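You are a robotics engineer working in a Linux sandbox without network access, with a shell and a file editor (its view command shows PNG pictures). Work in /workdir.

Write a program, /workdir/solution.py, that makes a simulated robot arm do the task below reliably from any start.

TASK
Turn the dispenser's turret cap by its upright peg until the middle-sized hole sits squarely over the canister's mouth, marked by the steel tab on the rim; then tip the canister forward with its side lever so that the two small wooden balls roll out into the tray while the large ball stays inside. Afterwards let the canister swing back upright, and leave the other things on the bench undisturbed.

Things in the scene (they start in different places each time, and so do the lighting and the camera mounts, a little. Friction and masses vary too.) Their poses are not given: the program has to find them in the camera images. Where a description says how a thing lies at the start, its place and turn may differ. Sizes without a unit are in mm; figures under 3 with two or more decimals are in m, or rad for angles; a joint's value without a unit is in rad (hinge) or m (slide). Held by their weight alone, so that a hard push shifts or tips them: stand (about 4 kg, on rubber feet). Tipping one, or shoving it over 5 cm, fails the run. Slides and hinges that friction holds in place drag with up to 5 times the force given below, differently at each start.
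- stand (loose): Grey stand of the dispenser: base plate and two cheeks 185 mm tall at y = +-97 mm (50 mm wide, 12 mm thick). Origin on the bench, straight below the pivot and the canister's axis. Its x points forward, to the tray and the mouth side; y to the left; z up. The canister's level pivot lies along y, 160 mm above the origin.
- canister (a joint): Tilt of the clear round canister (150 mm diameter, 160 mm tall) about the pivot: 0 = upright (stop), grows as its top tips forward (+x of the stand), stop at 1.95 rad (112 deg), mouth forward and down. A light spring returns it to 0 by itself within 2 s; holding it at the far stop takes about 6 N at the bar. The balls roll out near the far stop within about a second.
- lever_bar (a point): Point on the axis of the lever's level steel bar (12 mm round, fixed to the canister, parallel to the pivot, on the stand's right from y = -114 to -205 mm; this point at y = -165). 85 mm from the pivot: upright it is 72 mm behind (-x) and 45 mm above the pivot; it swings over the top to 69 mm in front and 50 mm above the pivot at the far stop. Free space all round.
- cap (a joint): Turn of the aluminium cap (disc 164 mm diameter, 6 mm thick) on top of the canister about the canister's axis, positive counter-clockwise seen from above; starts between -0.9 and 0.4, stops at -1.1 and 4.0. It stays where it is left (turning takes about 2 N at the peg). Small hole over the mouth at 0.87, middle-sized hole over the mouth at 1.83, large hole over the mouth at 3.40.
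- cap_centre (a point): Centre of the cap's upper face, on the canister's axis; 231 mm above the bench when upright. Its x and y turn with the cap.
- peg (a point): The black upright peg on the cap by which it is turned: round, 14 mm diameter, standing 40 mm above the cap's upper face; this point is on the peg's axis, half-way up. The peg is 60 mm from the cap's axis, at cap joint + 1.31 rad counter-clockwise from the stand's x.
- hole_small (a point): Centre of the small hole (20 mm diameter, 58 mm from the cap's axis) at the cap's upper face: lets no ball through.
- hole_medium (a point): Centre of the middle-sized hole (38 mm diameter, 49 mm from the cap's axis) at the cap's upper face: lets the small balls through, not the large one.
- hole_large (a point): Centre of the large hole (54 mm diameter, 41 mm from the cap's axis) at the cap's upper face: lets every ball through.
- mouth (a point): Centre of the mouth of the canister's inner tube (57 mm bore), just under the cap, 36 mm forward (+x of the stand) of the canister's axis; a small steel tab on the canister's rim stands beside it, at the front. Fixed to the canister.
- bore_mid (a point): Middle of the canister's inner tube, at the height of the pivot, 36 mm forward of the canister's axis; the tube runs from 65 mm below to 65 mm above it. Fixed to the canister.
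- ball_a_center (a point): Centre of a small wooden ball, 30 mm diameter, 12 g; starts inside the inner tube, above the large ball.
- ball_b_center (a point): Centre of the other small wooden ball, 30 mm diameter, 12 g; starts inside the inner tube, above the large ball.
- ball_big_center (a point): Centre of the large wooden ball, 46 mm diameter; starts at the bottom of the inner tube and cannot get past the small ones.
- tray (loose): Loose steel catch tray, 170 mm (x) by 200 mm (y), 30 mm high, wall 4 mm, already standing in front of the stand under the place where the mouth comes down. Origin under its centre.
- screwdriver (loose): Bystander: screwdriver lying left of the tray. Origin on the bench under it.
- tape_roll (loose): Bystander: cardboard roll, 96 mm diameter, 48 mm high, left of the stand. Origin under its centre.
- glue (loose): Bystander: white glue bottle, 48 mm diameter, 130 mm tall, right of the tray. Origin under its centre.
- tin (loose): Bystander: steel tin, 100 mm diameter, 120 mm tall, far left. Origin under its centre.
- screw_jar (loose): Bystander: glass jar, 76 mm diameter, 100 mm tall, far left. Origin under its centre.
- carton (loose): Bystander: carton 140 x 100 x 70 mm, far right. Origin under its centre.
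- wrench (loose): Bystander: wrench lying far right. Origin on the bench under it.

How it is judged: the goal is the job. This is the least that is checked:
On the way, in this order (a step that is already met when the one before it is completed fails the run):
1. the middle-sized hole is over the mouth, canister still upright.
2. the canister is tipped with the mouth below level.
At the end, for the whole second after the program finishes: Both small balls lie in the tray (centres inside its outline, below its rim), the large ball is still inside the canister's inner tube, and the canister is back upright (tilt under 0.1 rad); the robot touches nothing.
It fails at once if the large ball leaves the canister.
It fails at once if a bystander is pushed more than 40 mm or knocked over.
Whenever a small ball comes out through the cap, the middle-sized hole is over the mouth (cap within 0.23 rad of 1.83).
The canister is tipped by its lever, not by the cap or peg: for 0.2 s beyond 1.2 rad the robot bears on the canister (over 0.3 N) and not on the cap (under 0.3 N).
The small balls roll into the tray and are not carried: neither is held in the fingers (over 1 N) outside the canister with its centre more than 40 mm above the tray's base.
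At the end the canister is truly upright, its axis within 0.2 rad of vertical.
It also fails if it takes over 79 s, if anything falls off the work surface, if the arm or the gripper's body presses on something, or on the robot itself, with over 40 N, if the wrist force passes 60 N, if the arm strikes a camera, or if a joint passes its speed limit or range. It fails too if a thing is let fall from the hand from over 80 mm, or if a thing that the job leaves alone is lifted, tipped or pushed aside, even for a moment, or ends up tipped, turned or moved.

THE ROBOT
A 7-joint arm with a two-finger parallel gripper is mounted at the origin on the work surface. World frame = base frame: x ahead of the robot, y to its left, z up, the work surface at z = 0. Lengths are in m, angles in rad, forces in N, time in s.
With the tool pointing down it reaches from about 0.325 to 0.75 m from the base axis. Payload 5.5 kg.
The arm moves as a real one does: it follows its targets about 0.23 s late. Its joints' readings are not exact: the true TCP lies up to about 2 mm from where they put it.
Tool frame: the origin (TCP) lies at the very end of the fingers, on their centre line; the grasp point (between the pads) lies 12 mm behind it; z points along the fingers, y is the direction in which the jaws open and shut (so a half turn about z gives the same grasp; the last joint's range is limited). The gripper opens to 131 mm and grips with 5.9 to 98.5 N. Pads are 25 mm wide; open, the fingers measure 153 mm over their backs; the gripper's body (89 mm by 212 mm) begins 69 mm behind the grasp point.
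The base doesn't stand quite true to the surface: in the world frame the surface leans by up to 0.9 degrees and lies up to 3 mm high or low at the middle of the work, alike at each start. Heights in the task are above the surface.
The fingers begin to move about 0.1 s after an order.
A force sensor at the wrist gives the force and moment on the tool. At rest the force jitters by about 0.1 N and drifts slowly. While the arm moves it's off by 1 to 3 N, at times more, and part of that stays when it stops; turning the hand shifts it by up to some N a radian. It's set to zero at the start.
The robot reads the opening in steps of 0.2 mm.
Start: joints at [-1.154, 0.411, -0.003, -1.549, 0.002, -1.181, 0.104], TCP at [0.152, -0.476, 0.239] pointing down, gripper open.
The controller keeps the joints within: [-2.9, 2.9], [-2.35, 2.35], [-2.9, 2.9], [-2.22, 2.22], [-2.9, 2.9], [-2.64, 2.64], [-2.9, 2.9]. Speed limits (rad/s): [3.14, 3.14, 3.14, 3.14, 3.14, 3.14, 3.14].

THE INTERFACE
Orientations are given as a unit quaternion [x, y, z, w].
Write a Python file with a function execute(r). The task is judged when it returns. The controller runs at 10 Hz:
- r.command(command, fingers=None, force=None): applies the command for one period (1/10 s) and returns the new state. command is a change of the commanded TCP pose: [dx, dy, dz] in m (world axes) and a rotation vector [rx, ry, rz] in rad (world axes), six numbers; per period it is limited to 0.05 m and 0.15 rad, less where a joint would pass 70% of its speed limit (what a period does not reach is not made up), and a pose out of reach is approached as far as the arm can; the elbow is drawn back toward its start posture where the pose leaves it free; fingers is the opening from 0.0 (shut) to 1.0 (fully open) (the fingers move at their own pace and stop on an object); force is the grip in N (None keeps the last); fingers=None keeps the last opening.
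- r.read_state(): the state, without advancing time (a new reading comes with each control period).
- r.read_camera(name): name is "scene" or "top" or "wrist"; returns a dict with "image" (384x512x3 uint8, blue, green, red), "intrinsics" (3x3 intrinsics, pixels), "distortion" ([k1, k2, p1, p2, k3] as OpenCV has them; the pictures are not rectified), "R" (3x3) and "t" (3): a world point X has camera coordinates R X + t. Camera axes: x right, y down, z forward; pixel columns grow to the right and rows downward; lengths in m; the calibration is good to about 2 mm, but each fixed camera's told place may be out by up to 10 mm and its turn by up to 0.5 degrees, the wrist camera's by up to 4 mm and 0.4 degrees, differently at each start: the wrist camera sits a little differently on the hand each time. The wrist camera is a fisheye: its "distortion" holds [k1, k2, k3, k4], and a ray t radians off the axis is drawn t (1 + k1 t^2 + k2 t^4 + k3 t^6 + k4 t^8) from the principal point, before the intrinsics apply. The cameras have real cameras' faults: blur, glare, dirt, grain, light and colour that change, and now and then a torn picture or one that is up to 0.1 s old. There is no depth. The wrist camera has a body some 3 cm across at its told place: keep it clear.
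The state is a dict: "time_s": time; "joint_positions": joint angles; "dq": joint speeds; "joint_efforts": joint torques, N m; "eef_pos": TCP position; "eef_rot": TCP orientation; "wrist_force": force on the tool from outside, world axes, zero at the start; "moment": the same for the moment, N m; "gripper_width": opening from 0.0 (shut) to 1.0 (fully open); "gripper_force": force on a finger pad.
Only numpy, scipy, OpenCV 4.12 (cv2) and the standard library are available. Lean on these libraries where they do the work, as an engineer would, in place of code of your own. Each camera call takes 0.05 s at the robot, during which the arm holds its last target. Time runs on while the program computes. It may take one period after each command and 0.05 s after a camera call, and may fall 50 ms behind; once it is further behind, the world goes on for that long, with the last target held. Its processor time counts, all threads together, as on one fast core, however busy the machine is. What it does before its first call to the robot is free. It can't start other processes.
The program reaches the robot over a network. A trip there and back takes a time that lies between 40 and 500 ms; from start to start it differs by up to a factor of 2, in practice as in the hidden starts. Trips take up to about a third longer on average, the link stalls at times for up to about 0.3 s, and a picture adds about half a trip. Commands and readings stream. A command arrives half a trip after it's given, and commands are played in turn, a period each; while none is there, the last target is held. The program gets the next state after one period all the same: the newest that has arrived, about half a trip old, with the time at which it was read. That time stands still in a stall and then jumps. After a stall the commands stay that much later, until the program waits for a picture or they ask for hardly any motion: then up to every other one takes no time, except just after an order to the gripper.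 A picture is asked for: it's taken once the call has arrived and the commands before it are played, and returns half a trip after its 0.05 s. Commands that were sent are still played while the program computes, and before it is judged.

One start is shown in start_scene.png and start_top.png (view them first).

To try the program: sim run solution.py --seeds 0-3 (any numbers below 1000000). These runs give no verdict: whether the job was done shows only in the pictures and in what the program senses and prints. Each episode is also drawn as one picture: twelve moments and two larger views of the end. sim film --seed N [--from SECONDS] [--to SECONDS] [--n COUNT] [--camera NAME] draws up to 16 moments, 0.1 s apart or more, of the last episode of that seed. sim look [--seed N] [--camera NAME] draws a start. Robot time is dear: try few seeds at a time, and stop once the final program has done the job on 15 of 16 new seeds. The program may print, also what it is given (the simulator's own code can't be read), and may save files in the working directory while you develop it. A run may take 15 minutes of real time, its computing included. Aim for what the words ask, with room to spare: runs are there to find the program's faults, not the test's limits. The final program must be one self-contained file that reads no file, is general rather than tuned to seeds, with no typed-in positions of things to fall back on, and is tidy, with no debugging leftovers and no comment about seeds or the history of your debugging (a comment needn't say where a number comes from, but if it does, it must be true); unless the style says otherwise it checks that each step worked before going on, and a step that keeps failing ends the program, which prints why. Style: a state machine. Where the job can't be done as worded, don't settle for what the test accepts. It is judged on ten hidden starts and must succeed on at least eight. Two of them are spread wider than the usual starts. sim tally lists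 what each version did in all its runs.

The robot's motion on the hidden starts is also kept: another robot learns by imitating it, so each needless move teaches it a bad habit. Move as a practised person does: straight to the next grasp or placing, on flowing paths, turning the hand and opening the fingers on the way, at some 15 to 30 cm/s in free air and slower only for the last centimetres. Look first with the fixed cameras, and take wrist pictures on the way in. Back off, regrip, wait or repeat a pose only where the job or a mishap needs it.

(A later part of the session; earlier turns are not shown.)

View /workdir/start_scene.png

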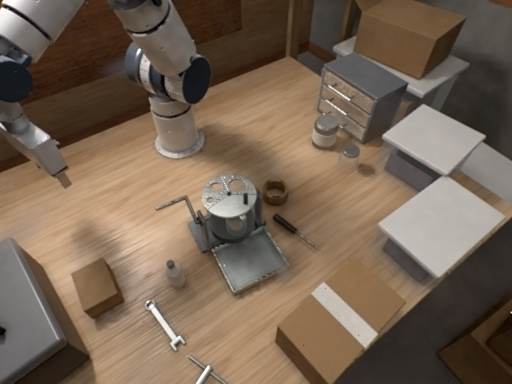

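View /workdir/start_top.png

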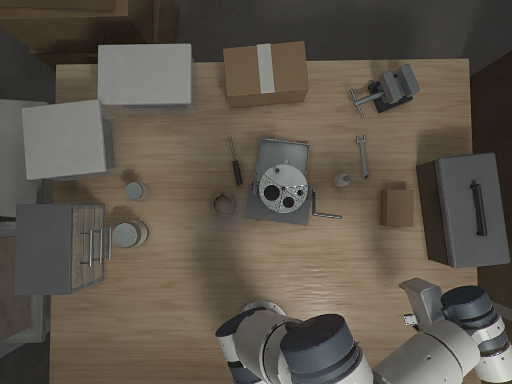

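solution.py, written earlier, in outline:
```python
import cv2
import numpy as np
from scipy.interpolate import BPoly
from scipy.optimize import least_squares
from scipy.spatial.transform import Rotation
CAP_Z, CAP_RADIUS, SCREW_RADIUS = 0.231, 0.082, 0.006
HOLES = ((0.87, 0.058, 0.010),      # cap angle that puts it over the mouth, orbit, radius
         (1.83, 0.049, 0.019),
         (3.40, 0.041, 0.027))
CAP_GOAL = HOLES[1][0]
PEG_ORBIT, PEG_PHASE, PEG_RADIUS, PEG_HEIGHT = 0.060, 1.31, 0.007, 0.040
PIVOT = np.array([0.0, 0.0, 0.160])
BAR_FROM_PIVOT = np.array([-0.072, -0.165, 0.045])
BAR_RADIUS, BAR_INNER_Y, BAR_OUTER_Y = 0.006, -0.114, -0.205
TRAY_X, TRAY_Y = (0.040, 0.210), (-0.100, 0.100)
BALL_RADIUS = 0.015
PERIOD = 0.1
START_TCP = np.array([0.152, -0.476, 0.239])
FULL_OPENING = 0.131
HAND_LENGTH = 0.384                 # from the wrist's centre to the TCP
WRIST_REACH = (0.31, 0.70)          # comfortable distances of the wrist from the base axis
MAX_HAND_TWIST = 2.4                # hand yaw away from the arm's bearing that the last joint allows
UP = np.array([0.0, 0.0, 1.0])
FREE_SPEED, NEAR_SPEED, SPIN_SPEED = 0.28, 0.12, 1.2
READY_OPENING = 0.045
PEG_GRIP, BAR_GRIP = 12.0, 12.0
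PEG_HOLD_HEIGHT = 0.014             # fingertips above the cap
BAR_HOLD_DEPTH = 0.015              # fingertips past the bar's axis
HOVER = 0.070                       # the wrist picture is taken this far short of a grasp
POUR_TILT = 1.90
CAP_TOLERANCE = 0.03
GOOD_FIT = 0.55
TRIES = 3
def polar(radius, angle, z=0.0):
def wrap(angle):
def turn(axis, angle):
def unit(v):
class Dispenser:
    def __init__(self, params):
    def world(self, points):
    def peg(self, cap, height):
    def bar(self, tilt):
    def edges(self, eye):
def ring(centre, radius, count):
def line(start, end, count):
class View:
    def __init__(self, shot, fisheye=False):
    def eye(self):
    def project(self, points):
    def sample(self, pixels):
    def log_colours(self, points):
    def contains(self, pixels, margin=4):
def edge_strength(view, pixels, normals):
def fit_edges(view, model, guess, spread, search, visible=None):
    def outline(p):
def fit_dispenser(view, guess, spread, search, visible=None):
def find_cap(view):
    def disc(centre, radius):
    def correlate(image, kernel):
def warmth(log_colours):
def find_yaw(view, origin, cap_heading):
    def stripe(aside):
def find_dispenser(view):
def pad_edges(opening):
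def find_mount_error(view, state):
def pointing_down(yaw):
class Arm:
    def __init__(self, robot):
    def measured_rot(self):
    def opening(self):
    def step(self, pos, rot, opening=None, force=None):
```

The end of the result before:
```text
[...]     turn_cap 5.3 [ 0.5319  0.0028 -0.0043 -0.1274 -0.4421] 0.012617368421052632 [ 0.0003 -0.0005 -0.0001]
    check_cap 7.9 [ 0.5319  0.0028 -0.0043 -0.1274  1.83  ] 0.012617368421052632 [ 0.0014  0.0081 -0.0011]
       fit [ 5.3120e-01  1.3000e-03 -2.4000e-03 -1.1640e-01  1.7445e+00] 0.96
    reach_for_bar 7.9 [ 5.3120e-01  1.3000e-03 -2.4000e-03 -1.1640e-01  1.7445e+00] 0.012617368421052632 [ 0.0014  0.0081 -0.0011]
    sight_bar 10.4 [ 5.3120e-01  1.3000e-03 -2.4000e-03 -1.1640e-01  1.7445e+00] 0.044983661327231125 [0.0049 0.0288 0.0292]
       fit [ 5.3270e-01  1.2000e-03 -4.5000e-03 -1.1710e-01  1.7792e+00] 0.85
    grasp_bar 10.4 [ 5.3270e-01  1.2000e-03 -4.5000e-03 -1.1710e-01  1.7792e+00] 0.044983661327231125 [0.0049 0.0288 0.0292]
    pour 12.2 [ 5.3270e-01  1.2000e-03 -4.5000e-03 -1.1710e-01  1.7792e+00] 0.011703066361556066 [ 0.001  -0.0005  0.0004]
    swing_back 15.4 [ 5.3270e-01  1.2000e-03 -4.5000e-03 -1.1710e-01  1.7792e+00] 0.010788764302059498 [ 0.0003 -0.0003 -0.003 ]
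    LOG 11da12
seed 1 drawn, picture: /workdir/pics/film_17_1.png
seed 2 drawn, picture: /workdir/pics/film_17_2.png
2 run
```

View /workdir/pics/film_17_1.png

```bash
cd /workdir; cat > dev/tr.py <<'E'
import sys,pickle; sys.path.insert(0,'.')
from solution import *
np.set_printoptions(precision=1,suppress=True,linewidth=190,floatmode='fixed')
L=pickle.load(open(sys.argv[1],'rb')); a,b=map(float,sys.argv[2:4])
c=START_TCP.copy()
for e in L:
    s=e[-1]
    if e[0]=='cmd': c=c+e[1][:3]
    if a<=s['time_s']<=b: print(e[0] if e[0]=='cmd' else e[1],f"{s['time_s']:.2f}",c*1000,(s['eef_pos']-c)*1000,'F',s['wrist_force'],f"w {s['gripper_width']*131:.1f} g {s['gripper_force']:.1f}",s['joint_positions'])
E
python3 dev/tr.py data/v1_1.pkl 3.4 20
cat > dev/ims.py <<'E'
import sys,pickle,cv2,numpy as np
I=[]
for f in sys.argv[1:]:
    I+=[e[2]['image'] for e in pickle.load(open(f,'rb')) if e[0]=='cam'][3:]
while len(I)%4: I.append(I[0]*0)
cv2.imwrite('/tmp/W.png',np.vstack([np.hstack(I[k:k+4]) for k in range(0,len(I),4)]))
E
python3 dev/ims.py data/v1_1.pkl data/v1_2.pkl
```

View /tmp/W.png

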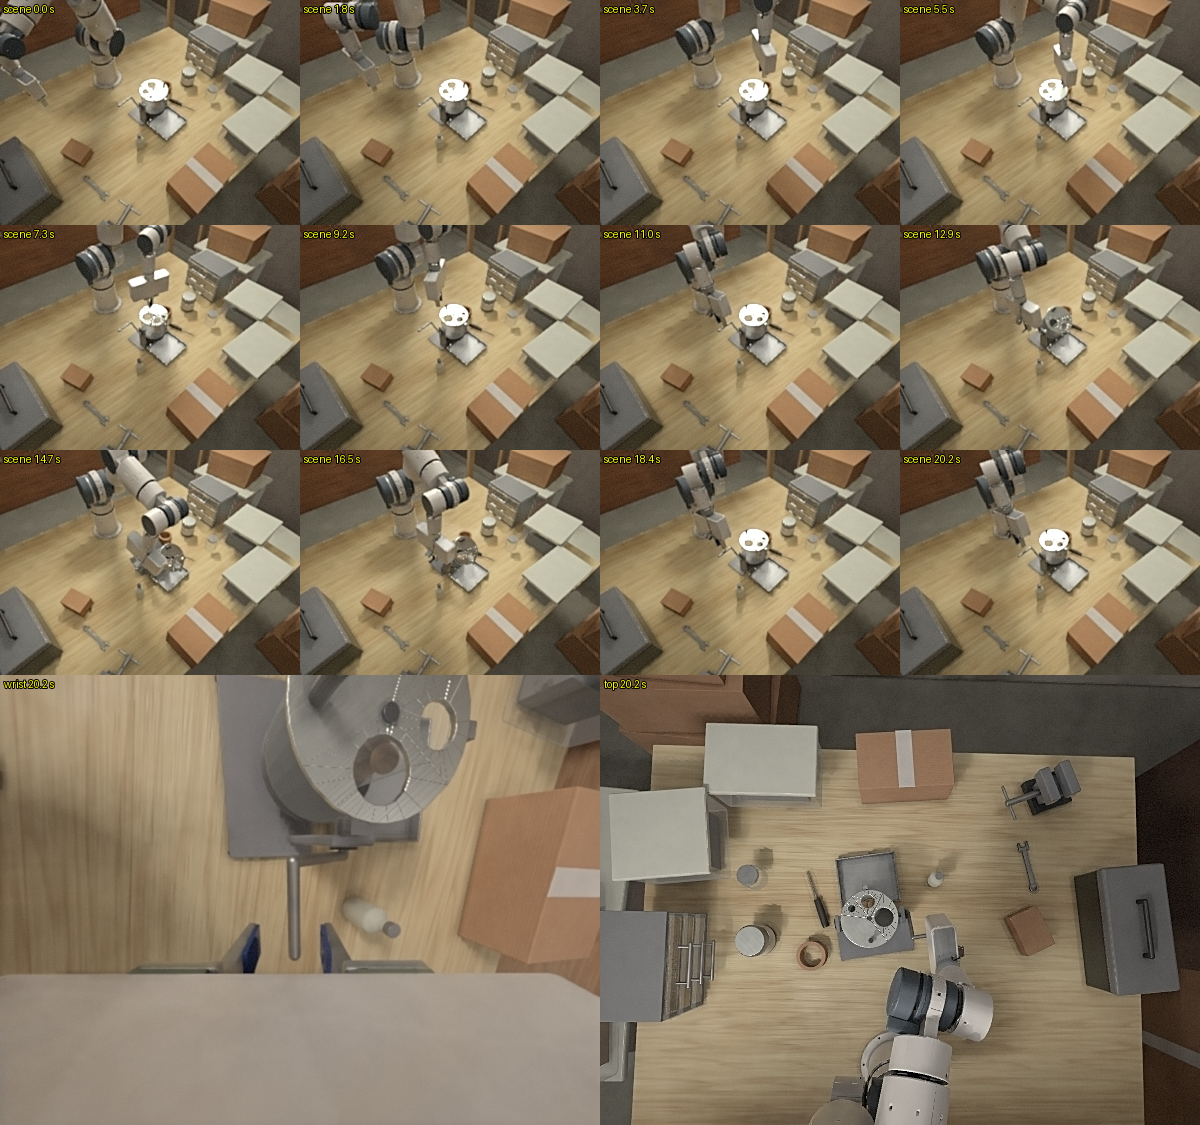

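```text
cmd 3.44 [491.4 144.2 317.4] [-26.8 -47.4  10.6] F [-2.4 -0.9  1.6] w 45.0 g 0.0 [ 0.1  0.2  0.3 -1.6 -0.1 -1.4  2.3]
cmd 3.54 [492.0 145.3 315.0] [-18.0 -30.6  10.6] F [-3.4 -0.6 -0.1] w 45.0 g 0.0 [ 0.1  0.2  0.3 -1.5 -0.1 -1.4  2.4]
wrist 3.73 [492.0 145.3 315.0] [-6.5 -9.5  4.7] F [-2.2 -0.5 -0.1] w 45.0 g 0.0 [ 0.1  0.3  0.4 -1.5 -0.1 -1.4  2.4]
cmd 3.83 [492.4 144.6 313.4] [-4.8 -2.0  3.0] F [-2.9 -0.3 -0.1] w 45.0 g 0.0 [ 0.1  0.3  0.4 -1.5 -0.1 -1.4  2.4]
cmd 3.93 [493.6 142.9 308.4] [-4.0  2.2  7.0] F [-3.1 -0.4  0.2] w 45.0 g 0.0 [ 0.1  0.3  0.3 -1.5 -0.1 -1.4  2.4]
cmd 4.03 [495.0 140.6 299.7] [-3.9  3.8 14.8] F [-3.1 -0.8  0.6] w 45.0 g 0.0 [ 0.1  0.3  0.3 -1.5 -0.1 -1.4  2.4]
cmd 4.13 [496.2 138.8 289.0] [-3.3  4.5 22.9] F [-3.2 -0.9  0.6] w 45.0 g 0.0 [ 0.1  0.3  0.3 -1.5 -0.1 -1.4  2.4]
cmd 4.22 [496.9 137.7 278.2] [-0.6  4.6 30.2] F [-2.3 -0.9  1.1] w 45.0 g 0.0 [ 0.2  0.3  0.3 -1.5 -0.1 -1.4  2.4]
cmd 4.34 [497.2 137.2 267.4] [-0.1  2.5 30.9] F [-2.9 -1.1  0.9] w 45.0 g 0.0 [ 0.2  0.3  0.3 -1.5 -0.1 -1.3  2.4]
cmd 4.43 [497.3 137.0 257.6] [-0.0  1.1 31.1] F [-2.8 -1.3  0.9] w 45.0 g 0.0 [ 0.2  0.3  0.3 -1.5 -0.1 -1.3  2.4]
cmd 4.53 [497.4 136.9 249.9] [ 0.0  0.6 28.9] F [-2.2 -0.7  0.7] w 45.0 g 0.0 [ 0.2  0.3  0.3 -1.5 -0.1 -1.3  2.4]
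cmd 4.62 [497.4 136.9 244.5] [ 0.1  0.2 24.8] F [-2.7 -1.0  0.7] w 45.0 g 0.0 [ 0.2  0.3  0.3 -1.5 -0.1 -1.3  2.4]
cmd 4.73 [497.4 136.9 241.2] [ 0.0 -0.0 17.3] F [-2.6 -0.9  0.7] w 45.0 g 0.0 [ 0.2  0.4  0.3 -1.6 -0.1 -1.2  2.4]
cmd 4.84 [497.4 136.9 240.1] [-0.0 -0.2 10.5] F [-2.7 -0.8  0.4] w 45.0 g 0.0 [ 0.2  0.4  0.2 -1.6 -0.1 -1.2  2.4]
cmd 4.93 [497.4 136.9 240.1] [-0.1 -0.2  5.7] F [-3.1 -1.0  0.3] w 45.0 g 0.0 [ 0.2  0.4  0.2 -1.6 -0.1 -1.2  2.4]
cmd 5.03 [497.4 136.9 240.1] [-0.0 -0.2  2.4] F [-3.0 -1.1  0.6] w 44.1 g 0.0 [ 0.2  0.4  0.2 -1.6 -0.1 -1.2  2.4]
cmd 5.14 [497.4 136.9 240.1] [-0.0 -0.3  0.7] F [-2.6 -0.9  0.8] w 25.1 g 0.0 [ 0.2  0.4  0.2 -1.6 -0.1 -1.2  2.4]
cmd 5.23 [497.4 136.9 240.1] [ 0.0 -0.5  0.1] F [-1.8  0.2  4.7] w 12.6 g 12.0 [ 0.2  0.4  0.2 -1.6 -0.1 -1.2  2.4]
cmd 5.33 [497.4 136.9 240.1] [-0.0 -0.5 -0.1] F [-0.3  0.9 11.4] w 12.6 g 12.0 [ 0.2  0.4  0.2 -1.6 -0.1 -1.2  2.4]
cmd 5.43 [496.6 137.2 240.1] [ 0.9 -0.7 -0.1] F [-0.1  0.7 11.9] w 12.6 g 12.0 [ 0.2  0.4  0.2 -1.6 -0.1 -1.2  2.4]
cmd 5.53 [494.0 138.0 240.1] [ 3.4 -1.5 -0.1] F [-0.1  0.7 12.5] w 12.6 g 12.0 [ 0.2  0.4  0.2 -1.6 -0.1 -1.2  2.3]
cmd 5.63 [489.7 139.0 240.1] [ 7.6 -2.6 -0.1] F [ 0.8  0.4 12.3] w 12.6 g 12.0 [ 0.2  0.4  0.2 -1.6 -0.1 -1.2  2.3]
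cmd 5.73 [483.6 140.0 240.1] [13.6 -3.5 -0.1] F [ 1.1 -2.0 10.7] w 12.6 g 12.0 [ 0.2  0.4  0.2 -1.6 -0.1 -1.2  2.3]
cmd 5.84 [476.6 140.3 240.1] [20.2 -3.7 -0.6] F [ 4.0 -3.8 19.3] w 12.6 g 12.0 [ 0.2  0.4  0.2 -1.6 -0.1 -1.2  2.3]
cmd 5.93 [469.5 139.8 240.1] [24.7 -2.7 -0.7] F [ 5.5  1.8 18.7] w 12.6 g 12.0 [ 0.3  0.4  0.2 -1.6 -0.1 -1.2  2.2]
cmd 6.03 [462.6 138.4 240.1] [26.6 -0.4 -0.5] F [ 6.9  4.3 17.0] w 12.6 g 11.9 [ 0.3  0.4  0.2 -1.6 -0.1 -1.2  2.1]
cmd 6.12 [455.8 136.3 240.1] [27.1  2.8 -0.5] F [ 6.9  4.9 15.5] w 12.6 g 12.0 [ 0.3  0.4  0.2 -1.6 -0.1 -1.2  2.0]
cmd 6.22 [449.4 133.3 240.1] [26.3  6.0 -0.5] F [ 6.9  4.4 14.8] w 12.6 g 12.0 [ 0.3  0.3  0.2 -1.6 -0.1 -1.2  1.9]
cmd 6.33 [443.4 129.7 240.1] [24.5  9.1 -0.6] F [ 6.9  4.5 13.3] w 12.6 g 12.0 [ 0.2  0.3  0.2 -1.7 -0.1 -1.2  1.8]
cmd 6.43 [437.8 125.3 240.1] [23.2 12.1 -0.6] F [ 7.2  6.8 13.8] w 12.6 g 12.0 [ 0.2  0.3  0.2 -1.7 -0.1 -1.1  1.7]
cmd 6.53 [432.8 120.3 240.1] [21.6 14.8 -0.6] F [ 6.2  8.4 13.5] w 12.6 g 12.0 [ 0.2  0.3  0.2 -1.7 -0.1 -1.1  1.6]
cmd 6.63 [428.4 114.8 240.1] [19.6 17.3 -0.6] F [ 5.3  9.9 14.0] w 12.6 g 11.9 [ 0.2  0.3  0.2 -1.7 -0.1 -1.1  1.4]
cmd 6.72 [424.7 108.8 240.1] [17.7 19.9 -0.6] F [ 3.6 11.1 14.8] w 12.6 g 11.9 [ 0.2  0.3  0.2 -1.8 -0.1 -1.1  1.3]
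cmd 6.83 [421.7 102.4 240.1] [14.7 21.6 -0.6] F [ 2.2 13.2 14.3] w 12.6 g 11.9 [ 0.2  0.2  0.2 -1.8 -0.1 -1.1  1.2]
cmd 6.92 [419.5  95.7 240.1] [12.5 23.9 -0.6] F [ 0.8 13.1 16.2] w 12.6 g 11.9 [ 0.2  0.2  0.2 -1.8 -0.1 -1.1  1.1]
cmd 7.03 [418.1  88.8 240.1] [ 9.4 25.2 -0.7] F [ 0.7 12.0 17.4] w 12.6 g 11.9 [ 0.2  0.2  0.2 -1.8 -0.0 -1.1  0.9]
cmd 7.14 [417.5  82.4 240.1] [ 6.4 25.6 -0.7] F [-1.0 13.6 19.0] w 12.6 g 11.9 [ 0.2  0.2  0.2 -1.8 -0.0 -1.1  0.8]
cmd 7.23 [417.5  77.5 240.1] [ 3.7 24.6 -0.8] F [-3.1 14.1 19.7] w 12.6 g 12.0 [ 0.2  0.2  0.2 -1.8 -0.0 -1.1  0.7]
cmd 7.33 [417.8  74.0 240.1] [ 1.3 21.4 -0.8] F [-5.5 14.6 20.8] w 12.6 g 12.0 [ 0.2  0.2  0.2 -1.8 -0.0 -1.1  0.5]
cmd 7.42 [418.1  71.9 240.1] [-0.2 17.7 -0.9] F [-5.5 14.5 20.2] w 12.6 g 12.0 [ 0.2  0.2  0.2 -1.8 -0.0 -1.1  0.4]
cmd 7.53 [418.2  71.2 240.1] [-0.9 12.6 -1.0] F [-7.1 14.2 21.8] w 12.6 g 12.0 [ 0.2  0.2  0.2 -1.8 -0.0 -1.1  0.3]
cmd 7.63 [418.2  71.2 240.1] [-1.1  8.6 -1.1] F [-6.2 13.8 20.0] w 12.6 g 12.0 [ 0.2  0.2  0.2 -1.8 -0.0 -1.1  0.3]
cmd 7.73 [418.2  71.2 240.1] [-1.2  5.8 -1.0] F [-4.8 14.6 18.0] w 12.6 g 12.0 [ 0.2  0.2  0.2 -1.8 -0.0 -1.1  0.2]
wrist 7.90 [418.2  71.2 240.1] [-1.4  2.3 -0.9] F [ 0.7 14.2  7.6] w 12.6 g 12.0 [ 0.2  0.2  0.2 -1.8 -0.0 -1.1  0.2]
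cmd 8.01 [418.2  71.2 240.1] [-1.2  2.0 -0.7] F [ 1.8 14.0  4.3] w 12.6 g 12.0 [ 0.2  0.2  0.1 -1.8 -0.0 -1.1  0.2]
cmd 8.11 [418.2  71.2 240.1] [-1.3  1.1 -0.8] F [3.2 6.4 1.3] w 15.4 g 0.0 [ 0.2  0.2  0.1 -1.8 -0.0 -1.1  0.2]
cmd 8.20 [418.2  71.2 244.7] [-1.9 -0.8 -5.8] F [1.3 6.1 0.2] w 32.5 g 0.0 [ 0.2  0.2  0.1 -1.8 -0.0 -1.1  0.2]
cmd 8.31 [418.1  70.9 258.3] [ -0.4  -0.6 -18.9] F [0.9 5.8 0.4] w 43.7 g 0.0 [ 0.2  0.2  0.1 -1.8 -0.0 -1.1  0.2]
cmd 8.41 [417.7  66.8 280.5] [  0.1   3.9 -38.8] F [1.2 5.8 0.0] w 44.8 g 0.0 [ 0.2  0.2  0.1 -1.8 -0.0 -1.1  0.2]
cmd 8.52 [416.9  58.9 290.8] [  0.1  11.4 -42.7] F [ 0.9  6.3 -1.1] w 45.0 g 0.0 [ 0.2  0.2  0.1 -1.8 -0.0 -1.1  0.2]
cmd 8.62 [416.2  51.5 295.2] [  1.4  16.9 -33.6] F [1.8 6.6 0.1] w 45.0 g 0.0 [ 0.2  0.2  0.1 -1.8 -0.0 -1.2  0.1]
cmd 8.70 [415.5  43.7 297.7] [  1.9  22.4 -25.0] F [1.2 6.5 0.4] w 45.0 g 0.0 [ 0.2  0.2  0.1 -1.8 -0.0 -1.2  0.1]
cmd 8.81 [414.8  35.6 299.3] [  2.8  24.4 -15.3] F [0.6 6.0 0.2] w 45.0 g 0.0 [ 0.2  0.2  0.1 -1.8 -0.0 -1.2  0.0]
cmd 8.90 [414.1  27.0 300.1] [ 3.2 26.6 -8.9] F [-0.6  6.5  0.2] w 45.0 g 0.0 [ 0.2  0.1  0.1 -1.8 -0.0 -1.2 -0.1]
cmd 9.02 [413.4  17.9 300.3] [ 2.8 26.7 -5.1] F [-0.4  6.9  0.2] w 45.0 g 0.0 [ 0.2  0.1  0.1 -1.8 -0.1 -1.2 -0.2]
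cmd 9.10 [412.6   8.2 300.1] [ 2.9 29.6 -3.0] F [-0.7  7.3  0.5] w 45.0 g 0.0 [ 0.2  0.1  0.1 -1.8 -0.1 -1.2 -0.3]
cmd 9.21 [411.9  -2.2 299.3] [ 2.9 30.6 -0.9] F [-0.9  7.9  1.4] w 45.0 g 0.0 [ 0.2  0.1  0.1 -1.8 -0.1 -1.1 -0.5]
cmd 9.29 [411.1 -13.2 298.0] [ 3.0 34.6  0.9] F [-1.2  8.8  0.7] w 45.0 g 0.0 [ 0.2  0.1  0.0 -1.9 -0.1 -1.1 -0.6]
cmd 9.41 [410.4 -25.1 296.1] [ 3.1 35.8  3.0] F [-2.5  9.2 -0.1] w 45.0 g 0.0 [ 0.2  0.0  0.0 -1.9 -0.1 -1.1 -0.7]
cmd 9.51 [409.8 -38.2 293.3] [ 3.5 37.3  5.5] F [-3.1  8.4  0.5] w 45.0 g 0.0 [ 0.2  0.0 -0.0 -1.9 -0.1 -1.0 -0.9]
cmd 9.61 [409.3 -53.1 289.3] [ 3.2 41.3  8.1] F [-4.0  8.8  0.6] w 45.0 g 0.0 [ 0.2  0.0 -0.0 -1.9 -0.1 -1.0 -1.0]
cmd 9.70 [409.2 -69.3 283.4] [ 2.8 46.6 12.2] F [-3.8  8.4  0.9] w 45.0 g 0.0 [ 0.2  0.0 -0.1 -1.9 -0.0 -1.0 -1.2]
cmd 9.81 [409.9 -85.5 274.4] [ 1.4 48.5 18.1] F [-4.0  7.9  0.8] w 45.0 g 0.0 [ 0.1  0.0 -0.1 -1.9 -0.0 -0.9 -1.4]
cmd 9.90 [411.7 -94.8 264.6] [-0.3 44.3 26.2] F [-5.7  7.8  0.8] w 45.0 g 0.0 [ 0.1  0.0 -0.1 -1.9  0.0 -0.9 -1.6]
cmd 10.01 [413.7 -97.3 257.2] [-2.2 30.0 27.1] F [-5.9  7.5  0.3] w 45.0 g 0.0 [ 0.1  0.0 -0.2 -1.9  0.1 -0.9 -1.8]
cmd 10.11 [414.5 -97.4 254.5] [-2.1 16.8 21.3] F [-6.0  6.9  0.1] w 45.0 g 0.0 [ 0.0  0.0 -0.2 -1.9  0.1 -0.9 -1.9]
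wrist 10.27 [414.5 -97.4 254.5] [0.3 5.6 9.7] F [-5.6  6.8 -0.0] w 45.0 g 0.0 [ 0.0  0.1 -0.2 -1.9  0.2 -0.8 -2.0]
cmd 10.37 [415.0 -97.3 252.9] [0.6 3.1 7.1] F [-5.7  7.2 -0.0] w 45.0 g 0.0 [ 0.0  0.1 -0.2 -1.9  0.2 -0.8 -2.0]
cmd 10.47 [416.7 -97.1 247.9] [-1.2  1.6  9.3] F [-5.9  7.5 -0.0] w 45.0 g 0.0 [ 0.0  0.1 -0.2 -2.0  0.2 -0.8 -2.0]
cmd 10.56 [419.4 -96.8 239.6] [-3.7  0.5 15.6] F [-6.1  7.5 -0.2] w 45.0 g 0.0 [-0.0  0.1 -0.2 -2.0  0.2 -0.8 -2.0]
cmd 10.66 [422.7 -96.4 229.7] [-6.3 -0.8 22.0] F [-6.3  7.4  0.4] w 45.0 g 0.0 [-0.0  0.1 -0.2 -2.0  0.2 -0.8 -2.0]
cmd 10.77 [425.9 -96.0 219.7] [-8.3 -2.4 25.5] F [-6.4  7.8 -0.1] w 45.0 g 0.0 [-0.0  0.1 -0.2 -2.0  0.2 -0.8 -2.0]
cmd 10.87 [429.1 -95.6 209.7] [-9.8 -3.7 27.7] F [-6.9  7.2  0.2] w 45.0 g 0.0 [-0.0  0.1 -0.2 -2.0  0.2 -0.8 -2.1]
cmd 10.97 [431.9 -95.2 200.7] [-9.3 -2.7 27.8] F [-6.0  7.7  0.7] w 45.0 g 0.0 [-0.0  0.1 -0.2 -2.0  0.2 -0.7 -2.1]
cmd 11.07 [434.1 -94.8 193.7] [-8.2 -2.0 25.3] F [-6.6  7.6  0.3] w 45.0 g 0.0 [-0.0  0.2 -0.2 -2.0  0.2 -0.7 -2.1]
cmd 11.17 [435.6 -94.6 188.7] [-6.8 -1.6 20.9] F [-6.0  7.4 -0.1] w 45.0 g 0.0 [-0.0  0.2 -0.2 -2.0  0.2 -0.7 -2.1]
cmd 11.26 [436.5 -94.4 185.7] [-5.4 -1.3 16.2] F [-5.7  7.6 -0.1] w 45.0 g 0.0 [-0.0  0.2 -0.2 -2.0  0.2 -0.7 -2.1]
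cmd 11.37 [436.8 -94.4 184.7] [-3.4 -0.9  9.9] F [-5.6  7.7  0.0] w 45.0 g 0.0 [-0.0  0.2 -0.2 -2.0  0.2 -0.7 -2.1]
cmd 11.47 [436.8 -94.4 184.7] [-1.9 -0.6  5.0] F [-5.7  7.3 -0.5] w 45.0 g 0.0 [-0.0  0.2 -0.2 -2.0  0.2 -0.6 -2.1]
cmd 11.57 [436.8 -94.4 184.7] [-0.9 -0.5  2.1] F [-6.0  7.4 -0.4] w 44.1 g 0.0 [-0.0  0.2 -0.2 -2.0  0.2 -0.6 -2.1]
cmd 11.68 [436.8 -94.4 184.7] [-0.3 -0.4  0.7] F [-6.1  7.3 -0.3] w 25.1 g 0.0 [-0.0  0.2 -0.2 -2.0  0.3 -0.6 -2.1]
cmd 11.77 [436.8 -94.4 184.7] [ 0.6 -0.3  0.5] F [-5.9  7.6  2.7] w 11.7 g 12.0 [-0.0  0.2 -0.2 -2.0  0.3 -0.6 -2.1]
cmd 11.87 [436.8 -94.4 184.7] [ 0.5 -0.4  0.3] F [-6.7  8.5  4.2] w 11.7 g 12.0 [-0.0  0.2 -0.2 -2.0  0.3 -0.6 -2.1]
cmd 11.96 [437.4 -94.3 185.8] [-0.1 -0.5 -0.8] F [-7.1  8.6  6.4] w 11.7 g 12.0 [-0.0  0.2 -0.2 -2.0  0.3 -0.6 -2.1]
cmd 12.06 [439.4 -93.9 189.0] [-2.1 -0.8 -4.0] F [-7.5  8.7  7.1] w 11.7 g 12.0 [-0.0  0.2 -0.2 -2.0  0.3 -0.6 -2.1]
cmd 12.17 [443.0 -93.3 194.0] [-5.8 -1.4 -9.2] F [-7.5  8.4  9.5] w 11.7 g 12.0 [-0.0  0.2 -0.2 -2.0  0.3 -0.6 -2.1]
cmd 12.25 [448.6 -92.4 200.5] [-11.6  -2.3 -15.4] F [-3.5  7.8  1.5] w 11.7 g 12.0 [-0.0  0.2 -0.2 -2.0  0.2 -0.6 -2.1]
cmd 12.37 [455.9 -91.2 207.1] [-17.5  -3.2 -19.2] F [-2.8  6.5 -5.9] w 11.7 g 12.0 [-0.0  0.2 -0.2 -2.0  0.2 -0.7 -2.1]
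cmd 12.47 [463.9 -89.9 212.8] [-22.9  -4.1 -20.5] F [-6.4  6.4 -4.3] w 11.7 g 12.0 [-0.0  0.3 -0.2 -2.0  0.2 -0.7 -2.1]
cmd 12.57 [472.6 -88.5 217.4] [-27.6  -4.9 -19.9] F [-12.2   4.9   1.1] w 11.7 g 12.0 [-0.0  0.3 -0.2 -1.9  0.2 -0.8 -2.0]
cmd 12.67 [481.8 -86.9 220.8] [-30.9  -5.6 -17.7] F [-14.2   4.8   4.4] w 11.7 g 12.0 [-0.0  0.3 -0.2 -1.9  0.1 -0.8 -2.0]
cmd 12.77 [491.3 -85.4 223.0] [-32.1  -5.8 -14.5] F [-13.9   4.6   4.2] w 11.7 g 12.0 [-0.0  0.3 -0.1 -1.8  0.1 -0.9 -1.9]
cmd 12.87 [501.0 -83.7 223.9] [-33.3  -6.1 -10.9] F [-13.3   4.5   5.0] w 11.7 g 12.0 [-0.0  0.3 -0.1 -1.7  0.1 -0.9 -1.9]
cmd 12.97 [510.8 -82.1 223.6] [-33.5  -6.1  -6.8] F [-12.6   1.3   6.6] w 11.7 g 12.0 [-0.0  0.4 -0.1 -1.7  0.1 -1.0 -1.9]
cmd 13.06 [520.5 -80.5 222.1] [-34.0  -6.3  -2.9] F [-11.9   0.8   7.1] w 11.7 g 12.0 [-0.0  0.4 -0.1 -1.6  0.1 -1.1 -1.9]
cmd 13.17 [529.8 -79.0 219.3] [-32.7  -6.2   1.3] F [-11.6   1.0   9.7] w 11.7 g 12.0 [-0.0  0.5 -0.1 -1.6  0.0 -1.1 -1.8]
cmd 13.27 [538.8 -77.5 215.3] [-31.5  -6.1   5.3] F [-9.6  1.4 10.2] w 11.7 g 12.0 [-0.0  0.5 -0.0 -1.5  0.0 -1.2 -1.8]
cmd 13.37 [547.2 -76.1 210.2] [-29.5  -6.0   9.1] F [-8.2  1.1 10.9] w 11.7 g 12.0 [-0.0  0.5 -0.0 -1.4  0.0 -1.2 -1.8]
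cmd 13.47 [554.1 -75.0 204.7] [-26.8  -5.6  11.8] F [-7.3 -0.1  9.6] w 11.7 g 12.0 [-0.0  0.6 -0.0 -1.4 -0.0 -1.3 -1.8]
cmd 13.57 [559.1 -74.2 199.9] [-22.7  -5.0  12.3] F [-5.7 -0.4  7.6] w 11.7 g 12.0 [-0.0  0.6  0.0 -1.3 -0.0 -1.4 -1.7]
cmd 13.65 [562.3 -73.6 196.2] [-19.0  -4.4  11.6] F [-4.0 -0.6  4.9] w 11.7 g 12.0 [-0.1  0.7  0.0 -1.2 -0.1 -1.4 -1.7]
cmd 13.76 [564.2 -73.3 193.9] [-13.4  -3.5   7.7] F [-2.9 -1.3  2.9] w 11.7 g 12.0 [-0.1  0.7  0.1 -1.2 -0.1 -1.4 -1.7]
cmd 13.87 [564.8 -73.2 193.1] [-7.4 -2.9  4.2] F [ 0.4  0.7 15.4] w 11.7 g 12.0 [-0.1  0.7  0.1 -1.1 -0.1 -1.5 -1.7]
cmd 13.97 [564.8 -73.2 193.1] [-2.9 -2.1  1.9] F [ 1.1  2.5 19.9] w 11.7 g 12.0 [-0.1  0.8  0.1 -1.1 -0.1 -1.5 -1.7]
cmd 14.07 [564.8 -73.2 193.1] [-1.4 -1.1 -1.0] F [-0.2  2.8 14.9] w 11.0 g 11.0 [-0.1  0.8  0.1 -1.1 -0.1 -1.5 -1.7]
cmd 14.17 [564.8 -73.2 193.1] [-0.6 -0.7 -2.3] F [ 0.4  3.6 17.4] w 10.8 g 11.8 [-0.1  0.8  0.1 -1.1 -0.1 -1.5 -1.7]
cmd 14.27 [564.8 -73.2 193.1] [-0.1 -0.7 -2.4] F [ 0.2  3.6 17.5] w 10.8 g 11.8 [-0.1  0.8  0.1 -1.1 -0.1 -1.5 -1.7]
cmd 14.37 [564.8 -73.2 193.1] [ 0.1 -0.7 -2.4] F [ 0.1  3.6 17.4] w 10.8 g 11.8 [-0.1  0.8  0.1 -1.1 -0.1 -1.5 -1.7]
cmd 14.45 [564.8 -73.2 193.1] [ 0.3 -0.7 -2.5] F [-0.1  3.7 17.8] w 10.8 g 11.8 [-0.1  0.8  0.1 -1.1 -0.1 -1.5 -1.7]
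cmd 14.57 [564.8 -73.2 193.1] [ 0.6 -0.6 -2.6] F [ 0.1  3.8 18.2] w 10.8 g 11.8 [-0.1  0.8  0.1 -1.1 -0.1 -1.5 -1.7]
cmd 14.66 [564.8 -73.2 193.1] [ 1.0 -0.6 -2.7] F [ 0.4  4.0 18.4] w 10.8 g 11.8 [-0.1  0.8  0.1 -1.1 -0.1 -1.5 -1.7]
cmd 14.77 [564.8 -73.2 193.1] [ 1.3 -0.5 -2.9] F [ 0.6  4.2 18.7] w 10.8 g 11.8 [-0.1  0.8  0.1 -1.1 -0.1 -1.5 -1.7]
cmd 14.87 [564.8 -73.2 193.1] [ 1.7 -0.5 -3.0] F [ 0.6  4.2 19.0] w 10.8 g 11.8 [-0.1  0.8  0.1 -1.1 -0.1 -1.5 -1.7]
cmd 14.97 [564.8 -73.2 193.1] [ 2.0 -0.4 -3.1] F [ 0.6  4.4 19.4] w 10.8 g 11.8 [-0.1  0.8  0.1 -1.1 -0.1 -1.5 -1.7]
cmd 15.07 [564.8 -73.2 193.1] [ 2.3 -0.4 -3.2] F [ 0.8  4.5 19.7] w 10.8 g 11.8 [-0.1  0.8  0.1 -1.1 -0.1 -1.5 -1.7]
scene 15.24 [564.8 -73.2 193.1] [ 2.6 -0.4 -3.4] F [ 1.3  4.7 20.8] w 10.8 g 11.9 [-0.1  0.8  0.2 -1.1 -0.1 -1.5 -1.7]
top 15.40 [564.8 -73.2 193.1] [ 2.6 -0.4 -3.7] F [ 1.6  4.7 22.2] w 10.8 g 12.0 [-0.1  0.8  0.2 -1.1 -0.1 -1.5 -1.7]
wrist 15.53 [564.8 -73.2 193.1] [ 2.6 -0.4 -3.7] F [ 1.4  4.5 21.3] w 10.8 g 12.0 [-0.1  0.8  0.2 -1.1 -0.1 -1.5 -1.7]
cmd 15.64 [563.9 -73.3 194.2] [ 3.4 -0.3 -4.9] F [ 1.4  4.6 21.8] w 10.8 g 12.0 [-0.1  0.8  0.2 -1.1 -0.1 -1.5 -1.7]
cmd 15.74 [561.3 -73.8 197.5] [ 6.1  0.2 -8.2] F [ 1.8  4.8 22.3] w 10.8 g 12.0 [-0.1  0.8  0.2 -1.1 -0.1 -1.5 -1.7]
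cmd 15.85 [556.5 -74.6 202.5] [  9.2   0.8 -13.9] F [ 1.9  4.1 20.7] w 10.8 g 12.0 [-0.1  0.8  0.2 -1.1 -0.1 -1.5 -1.7]
cmd 15.94 [549.0 -75.8 208.9] [ 15.5   2.0 -19.8] F [ 1.2  2.8 15.8] w 10.8 g 12.0 [-0.1  0.8  0.2 -1.1 -0.1 -1.5 -1.7]
cmd 16.04 [539.6 -77.4 214.9] [ 22.1   3.6 -24.4] F [-0.9 -1.4  4.8] w 10.8 g 12.0 [-0.1  0.8  0.2 -1.1 -0.1 -1.5 -1.7]
cmd 16.14 [529.4 -79.1 219.4] [ 25.9   5.1 -26.4] F [-4.1  0.4 -6.0] w 10.8 g 12.0 [-0.1  0.7  0.1 -1.2 -0.1 -1.5 -1.7]
cmd 16.23 [518.7 -80.8 222.4] [ 30.5   6.7 -25.3] F [-6.2  4.3 -6.7] w 10.8 g 12.0 [-0.1  0.7  0.1 -1.2 -0.1 -1.4 -1.7]
cmd 16.34 [507.7 -82.6 223.9] [ 31.4   6.7 -19.6] F [-7.9  6.8 -4.8] w 10.8 g 12.0 [-0.1  0.6  0.1 -1.3 -0.1 -1.4 -1.7]
cmd 16.44 [496.6 -84.5 223.7] [ 32.9   6.9 -14.0] F [-8.7  7.5 -3.5] w 10.8 g 12.0 [-0.1  0.6  0.1 -1.4 -0.1 -1.3 -1.7]
cmd 16.54 [485.7 -86.3 221.8] [33.4  7.0 -8.3] F [-10.0   7.3  -1.6] w 10.8 g 12.0 [-0.1  0.5  0.0 -1.4 -0.0 -1.3 -1.8]
cmd 16.64 [475.1 -88.0 218.4] [33.1  6.9 -2.5] F [-10.7   7.6   1.9] w 10.8 g 12.0 [-0.1  0.5  0.0 -1.5 -0.0 -1.2 -1.8]
cmd 16.74 [465.1 -89.7 213.5] [32.1  6.7  3.2] F [-12.3   9.0   5.5] w 10.8 g 12.0 [-0.1  0.4  0.0 -1.6  0.0 -1.1 -1.8]
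cmd 16.84 [455.9 -91.2 207.2] [30.5  6.3  8.9] F [-13.9   9.0  11.1] w 10.8 g 11.9 [-0.1  0.4 -0.0 -1.7  0.0 -1.1 -1.8]
cmd 16.93 [448.5 -92.4 200.4] [30.1  6.1 14.1] F [-9.4 10.3 11.7] w 10.8 g 12.0 [-0.1  0.4 -0.0 -1.7  0.0 -1.0 -1.9]
cmd 17.04 [443.3 -93.3 194.5] [25.7  5.5 15.2] F [-7.2  7.5  4.7] w 10.8 g 12.0 [-0.1  0.3 -0.1 -1.8  0.1 -0.9 -1.9]
cmd 17.14 [440.0 -93.8 189.9] [20.9  4.9 14.3] F [-3.9  3.7  0.5] w 10.8 g 12.0 [-0.1  0.3 -0.1 -1.9  0.1 -0.8 -1.9]
cmd 17.24 [438.2 -94.1 187.1] [15.8  4.1 11.6] F [-2.6  1.4 -1.2] w 10.8 g 12.0 [-0.1  0.3 -0.1 -1.9  0.1 -0.8 -2.0]
cmd 17.34 [437.6 -94.2 186.1] [11.0  3.4  7.3] F [-1.0  1.3 -3.5] w 10.8 g 12.1 [-0.1  0.2 -0.1 -2.0  0.2 -0.7 -2.0]
cmd 17.43 [437.6 -94.2 186.1] [7.7 2.8 3.4] F [ 0.6  2.2 -3.7] w 10.8 g 12.4 [-0.1  0.2 -0.1 -2.0  0.2 -0.7 -2.0]
cmd 17.52 [437.6 -94.2 186.1] [5.8 2.5 0.8] F [ 2.2  3.0 -4.7] w 11.0 g 12.6 [-0.1  0.2 -0.1 -2.0  0.2 -0.7 -2.1]
cmd 17.65 [436.8 -94.4 188.9] [ 1.6  3.5 -5.5] F [-6.4  7.6 -0.7] w 27.2 g 0.0 [-0.1  0.2 -0.1 -2.0  0.2 -0.6 -2.1]
cmd 17.74 [434.3 -94.8 197.3] [  4.0   2.5 -13.3] F [-5.9  8.0 -0.2] w 41.9 g 0.0 [-0.1  0.2 -0.1 -2.0  0.2 -0.6 -2.1]
cmd 17.84 [430.1 -95.5 211.3] [  7.6   1.5 -25.6] F [-6.1  8.1 -0.4] w 44.6 g 0.0 [-0.1  0.2 -0.1 -2.0  0.2 -0.6 -2.1]
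cmd 17.94 [425.6 -96.2 226.3] [ 10.2   0.8 -37.2] F [-4.9  7.2 -0.5] w 45.0 g 0.0 [-0.1  0.2 -0.1 -2.0  0.2 -0.6 -2.1]
cmd 18.04 [422.1 -96.8 238.1] [  8.5   2.3 -42.2] F [-6.4  8.3 -1.4] w 45.0 g 0.0 [-0.1  0.2 -0.1 -2.0  0.2 -0.7 -2.1]
cmd 18.14 [419.6 -97.2 246.4] [  9.6   1.7 -37.4] F [-5.4  7.5 -0.1] w 45.0 g 0.0 [-0.1  0.2 -0.1 -2.0  0.2 -0.7 -2.1]
cmd 18.24 [418.1 -97.5 251.5] [  7.7   1.5 -29.6] F [-5.7  7.9  0.5] w 45.0 g 0.0 [-0.1  0.1 -0.1 -2.0  0.2 -0.7 -2.1]
cmd 18.34 [417.6 -97.5 253.1] [  5.1   1.1 -20.0] F [-5.7  7.8  0.4] w 45.0 g 0.0 [-0.1  0.1 -0.1 -2.0  0.2 -0.8 -2.1]
scene 18.52 [417.6 -97.5 253.1] [ 1.7  0.1 -6.7] F [-6.2  7.6  0.5] w 45.0 g 0.0 [-0.1  0.1 -0.2 -2.0  0.2 -0.8 -2.0]
top 18.68 [417.6 -97.5 253.1] [ 0.3 -0.1 -2.5] F [-5.8  7.2 -0.2] w 45.0 g 0.0 [-0.1  0.1 -0.2 -2.0  0.2 -0.8 -2.0]
wrist 18.82 [417.6 -97.5 253.1] [-0.1 -0.2 -1.5] F [-5.9  7.3 -0.4] w 45.0 g 0.0 [-0.1  0.1 -0.2 -2.0  0.2 -0.8 -2.0]
```

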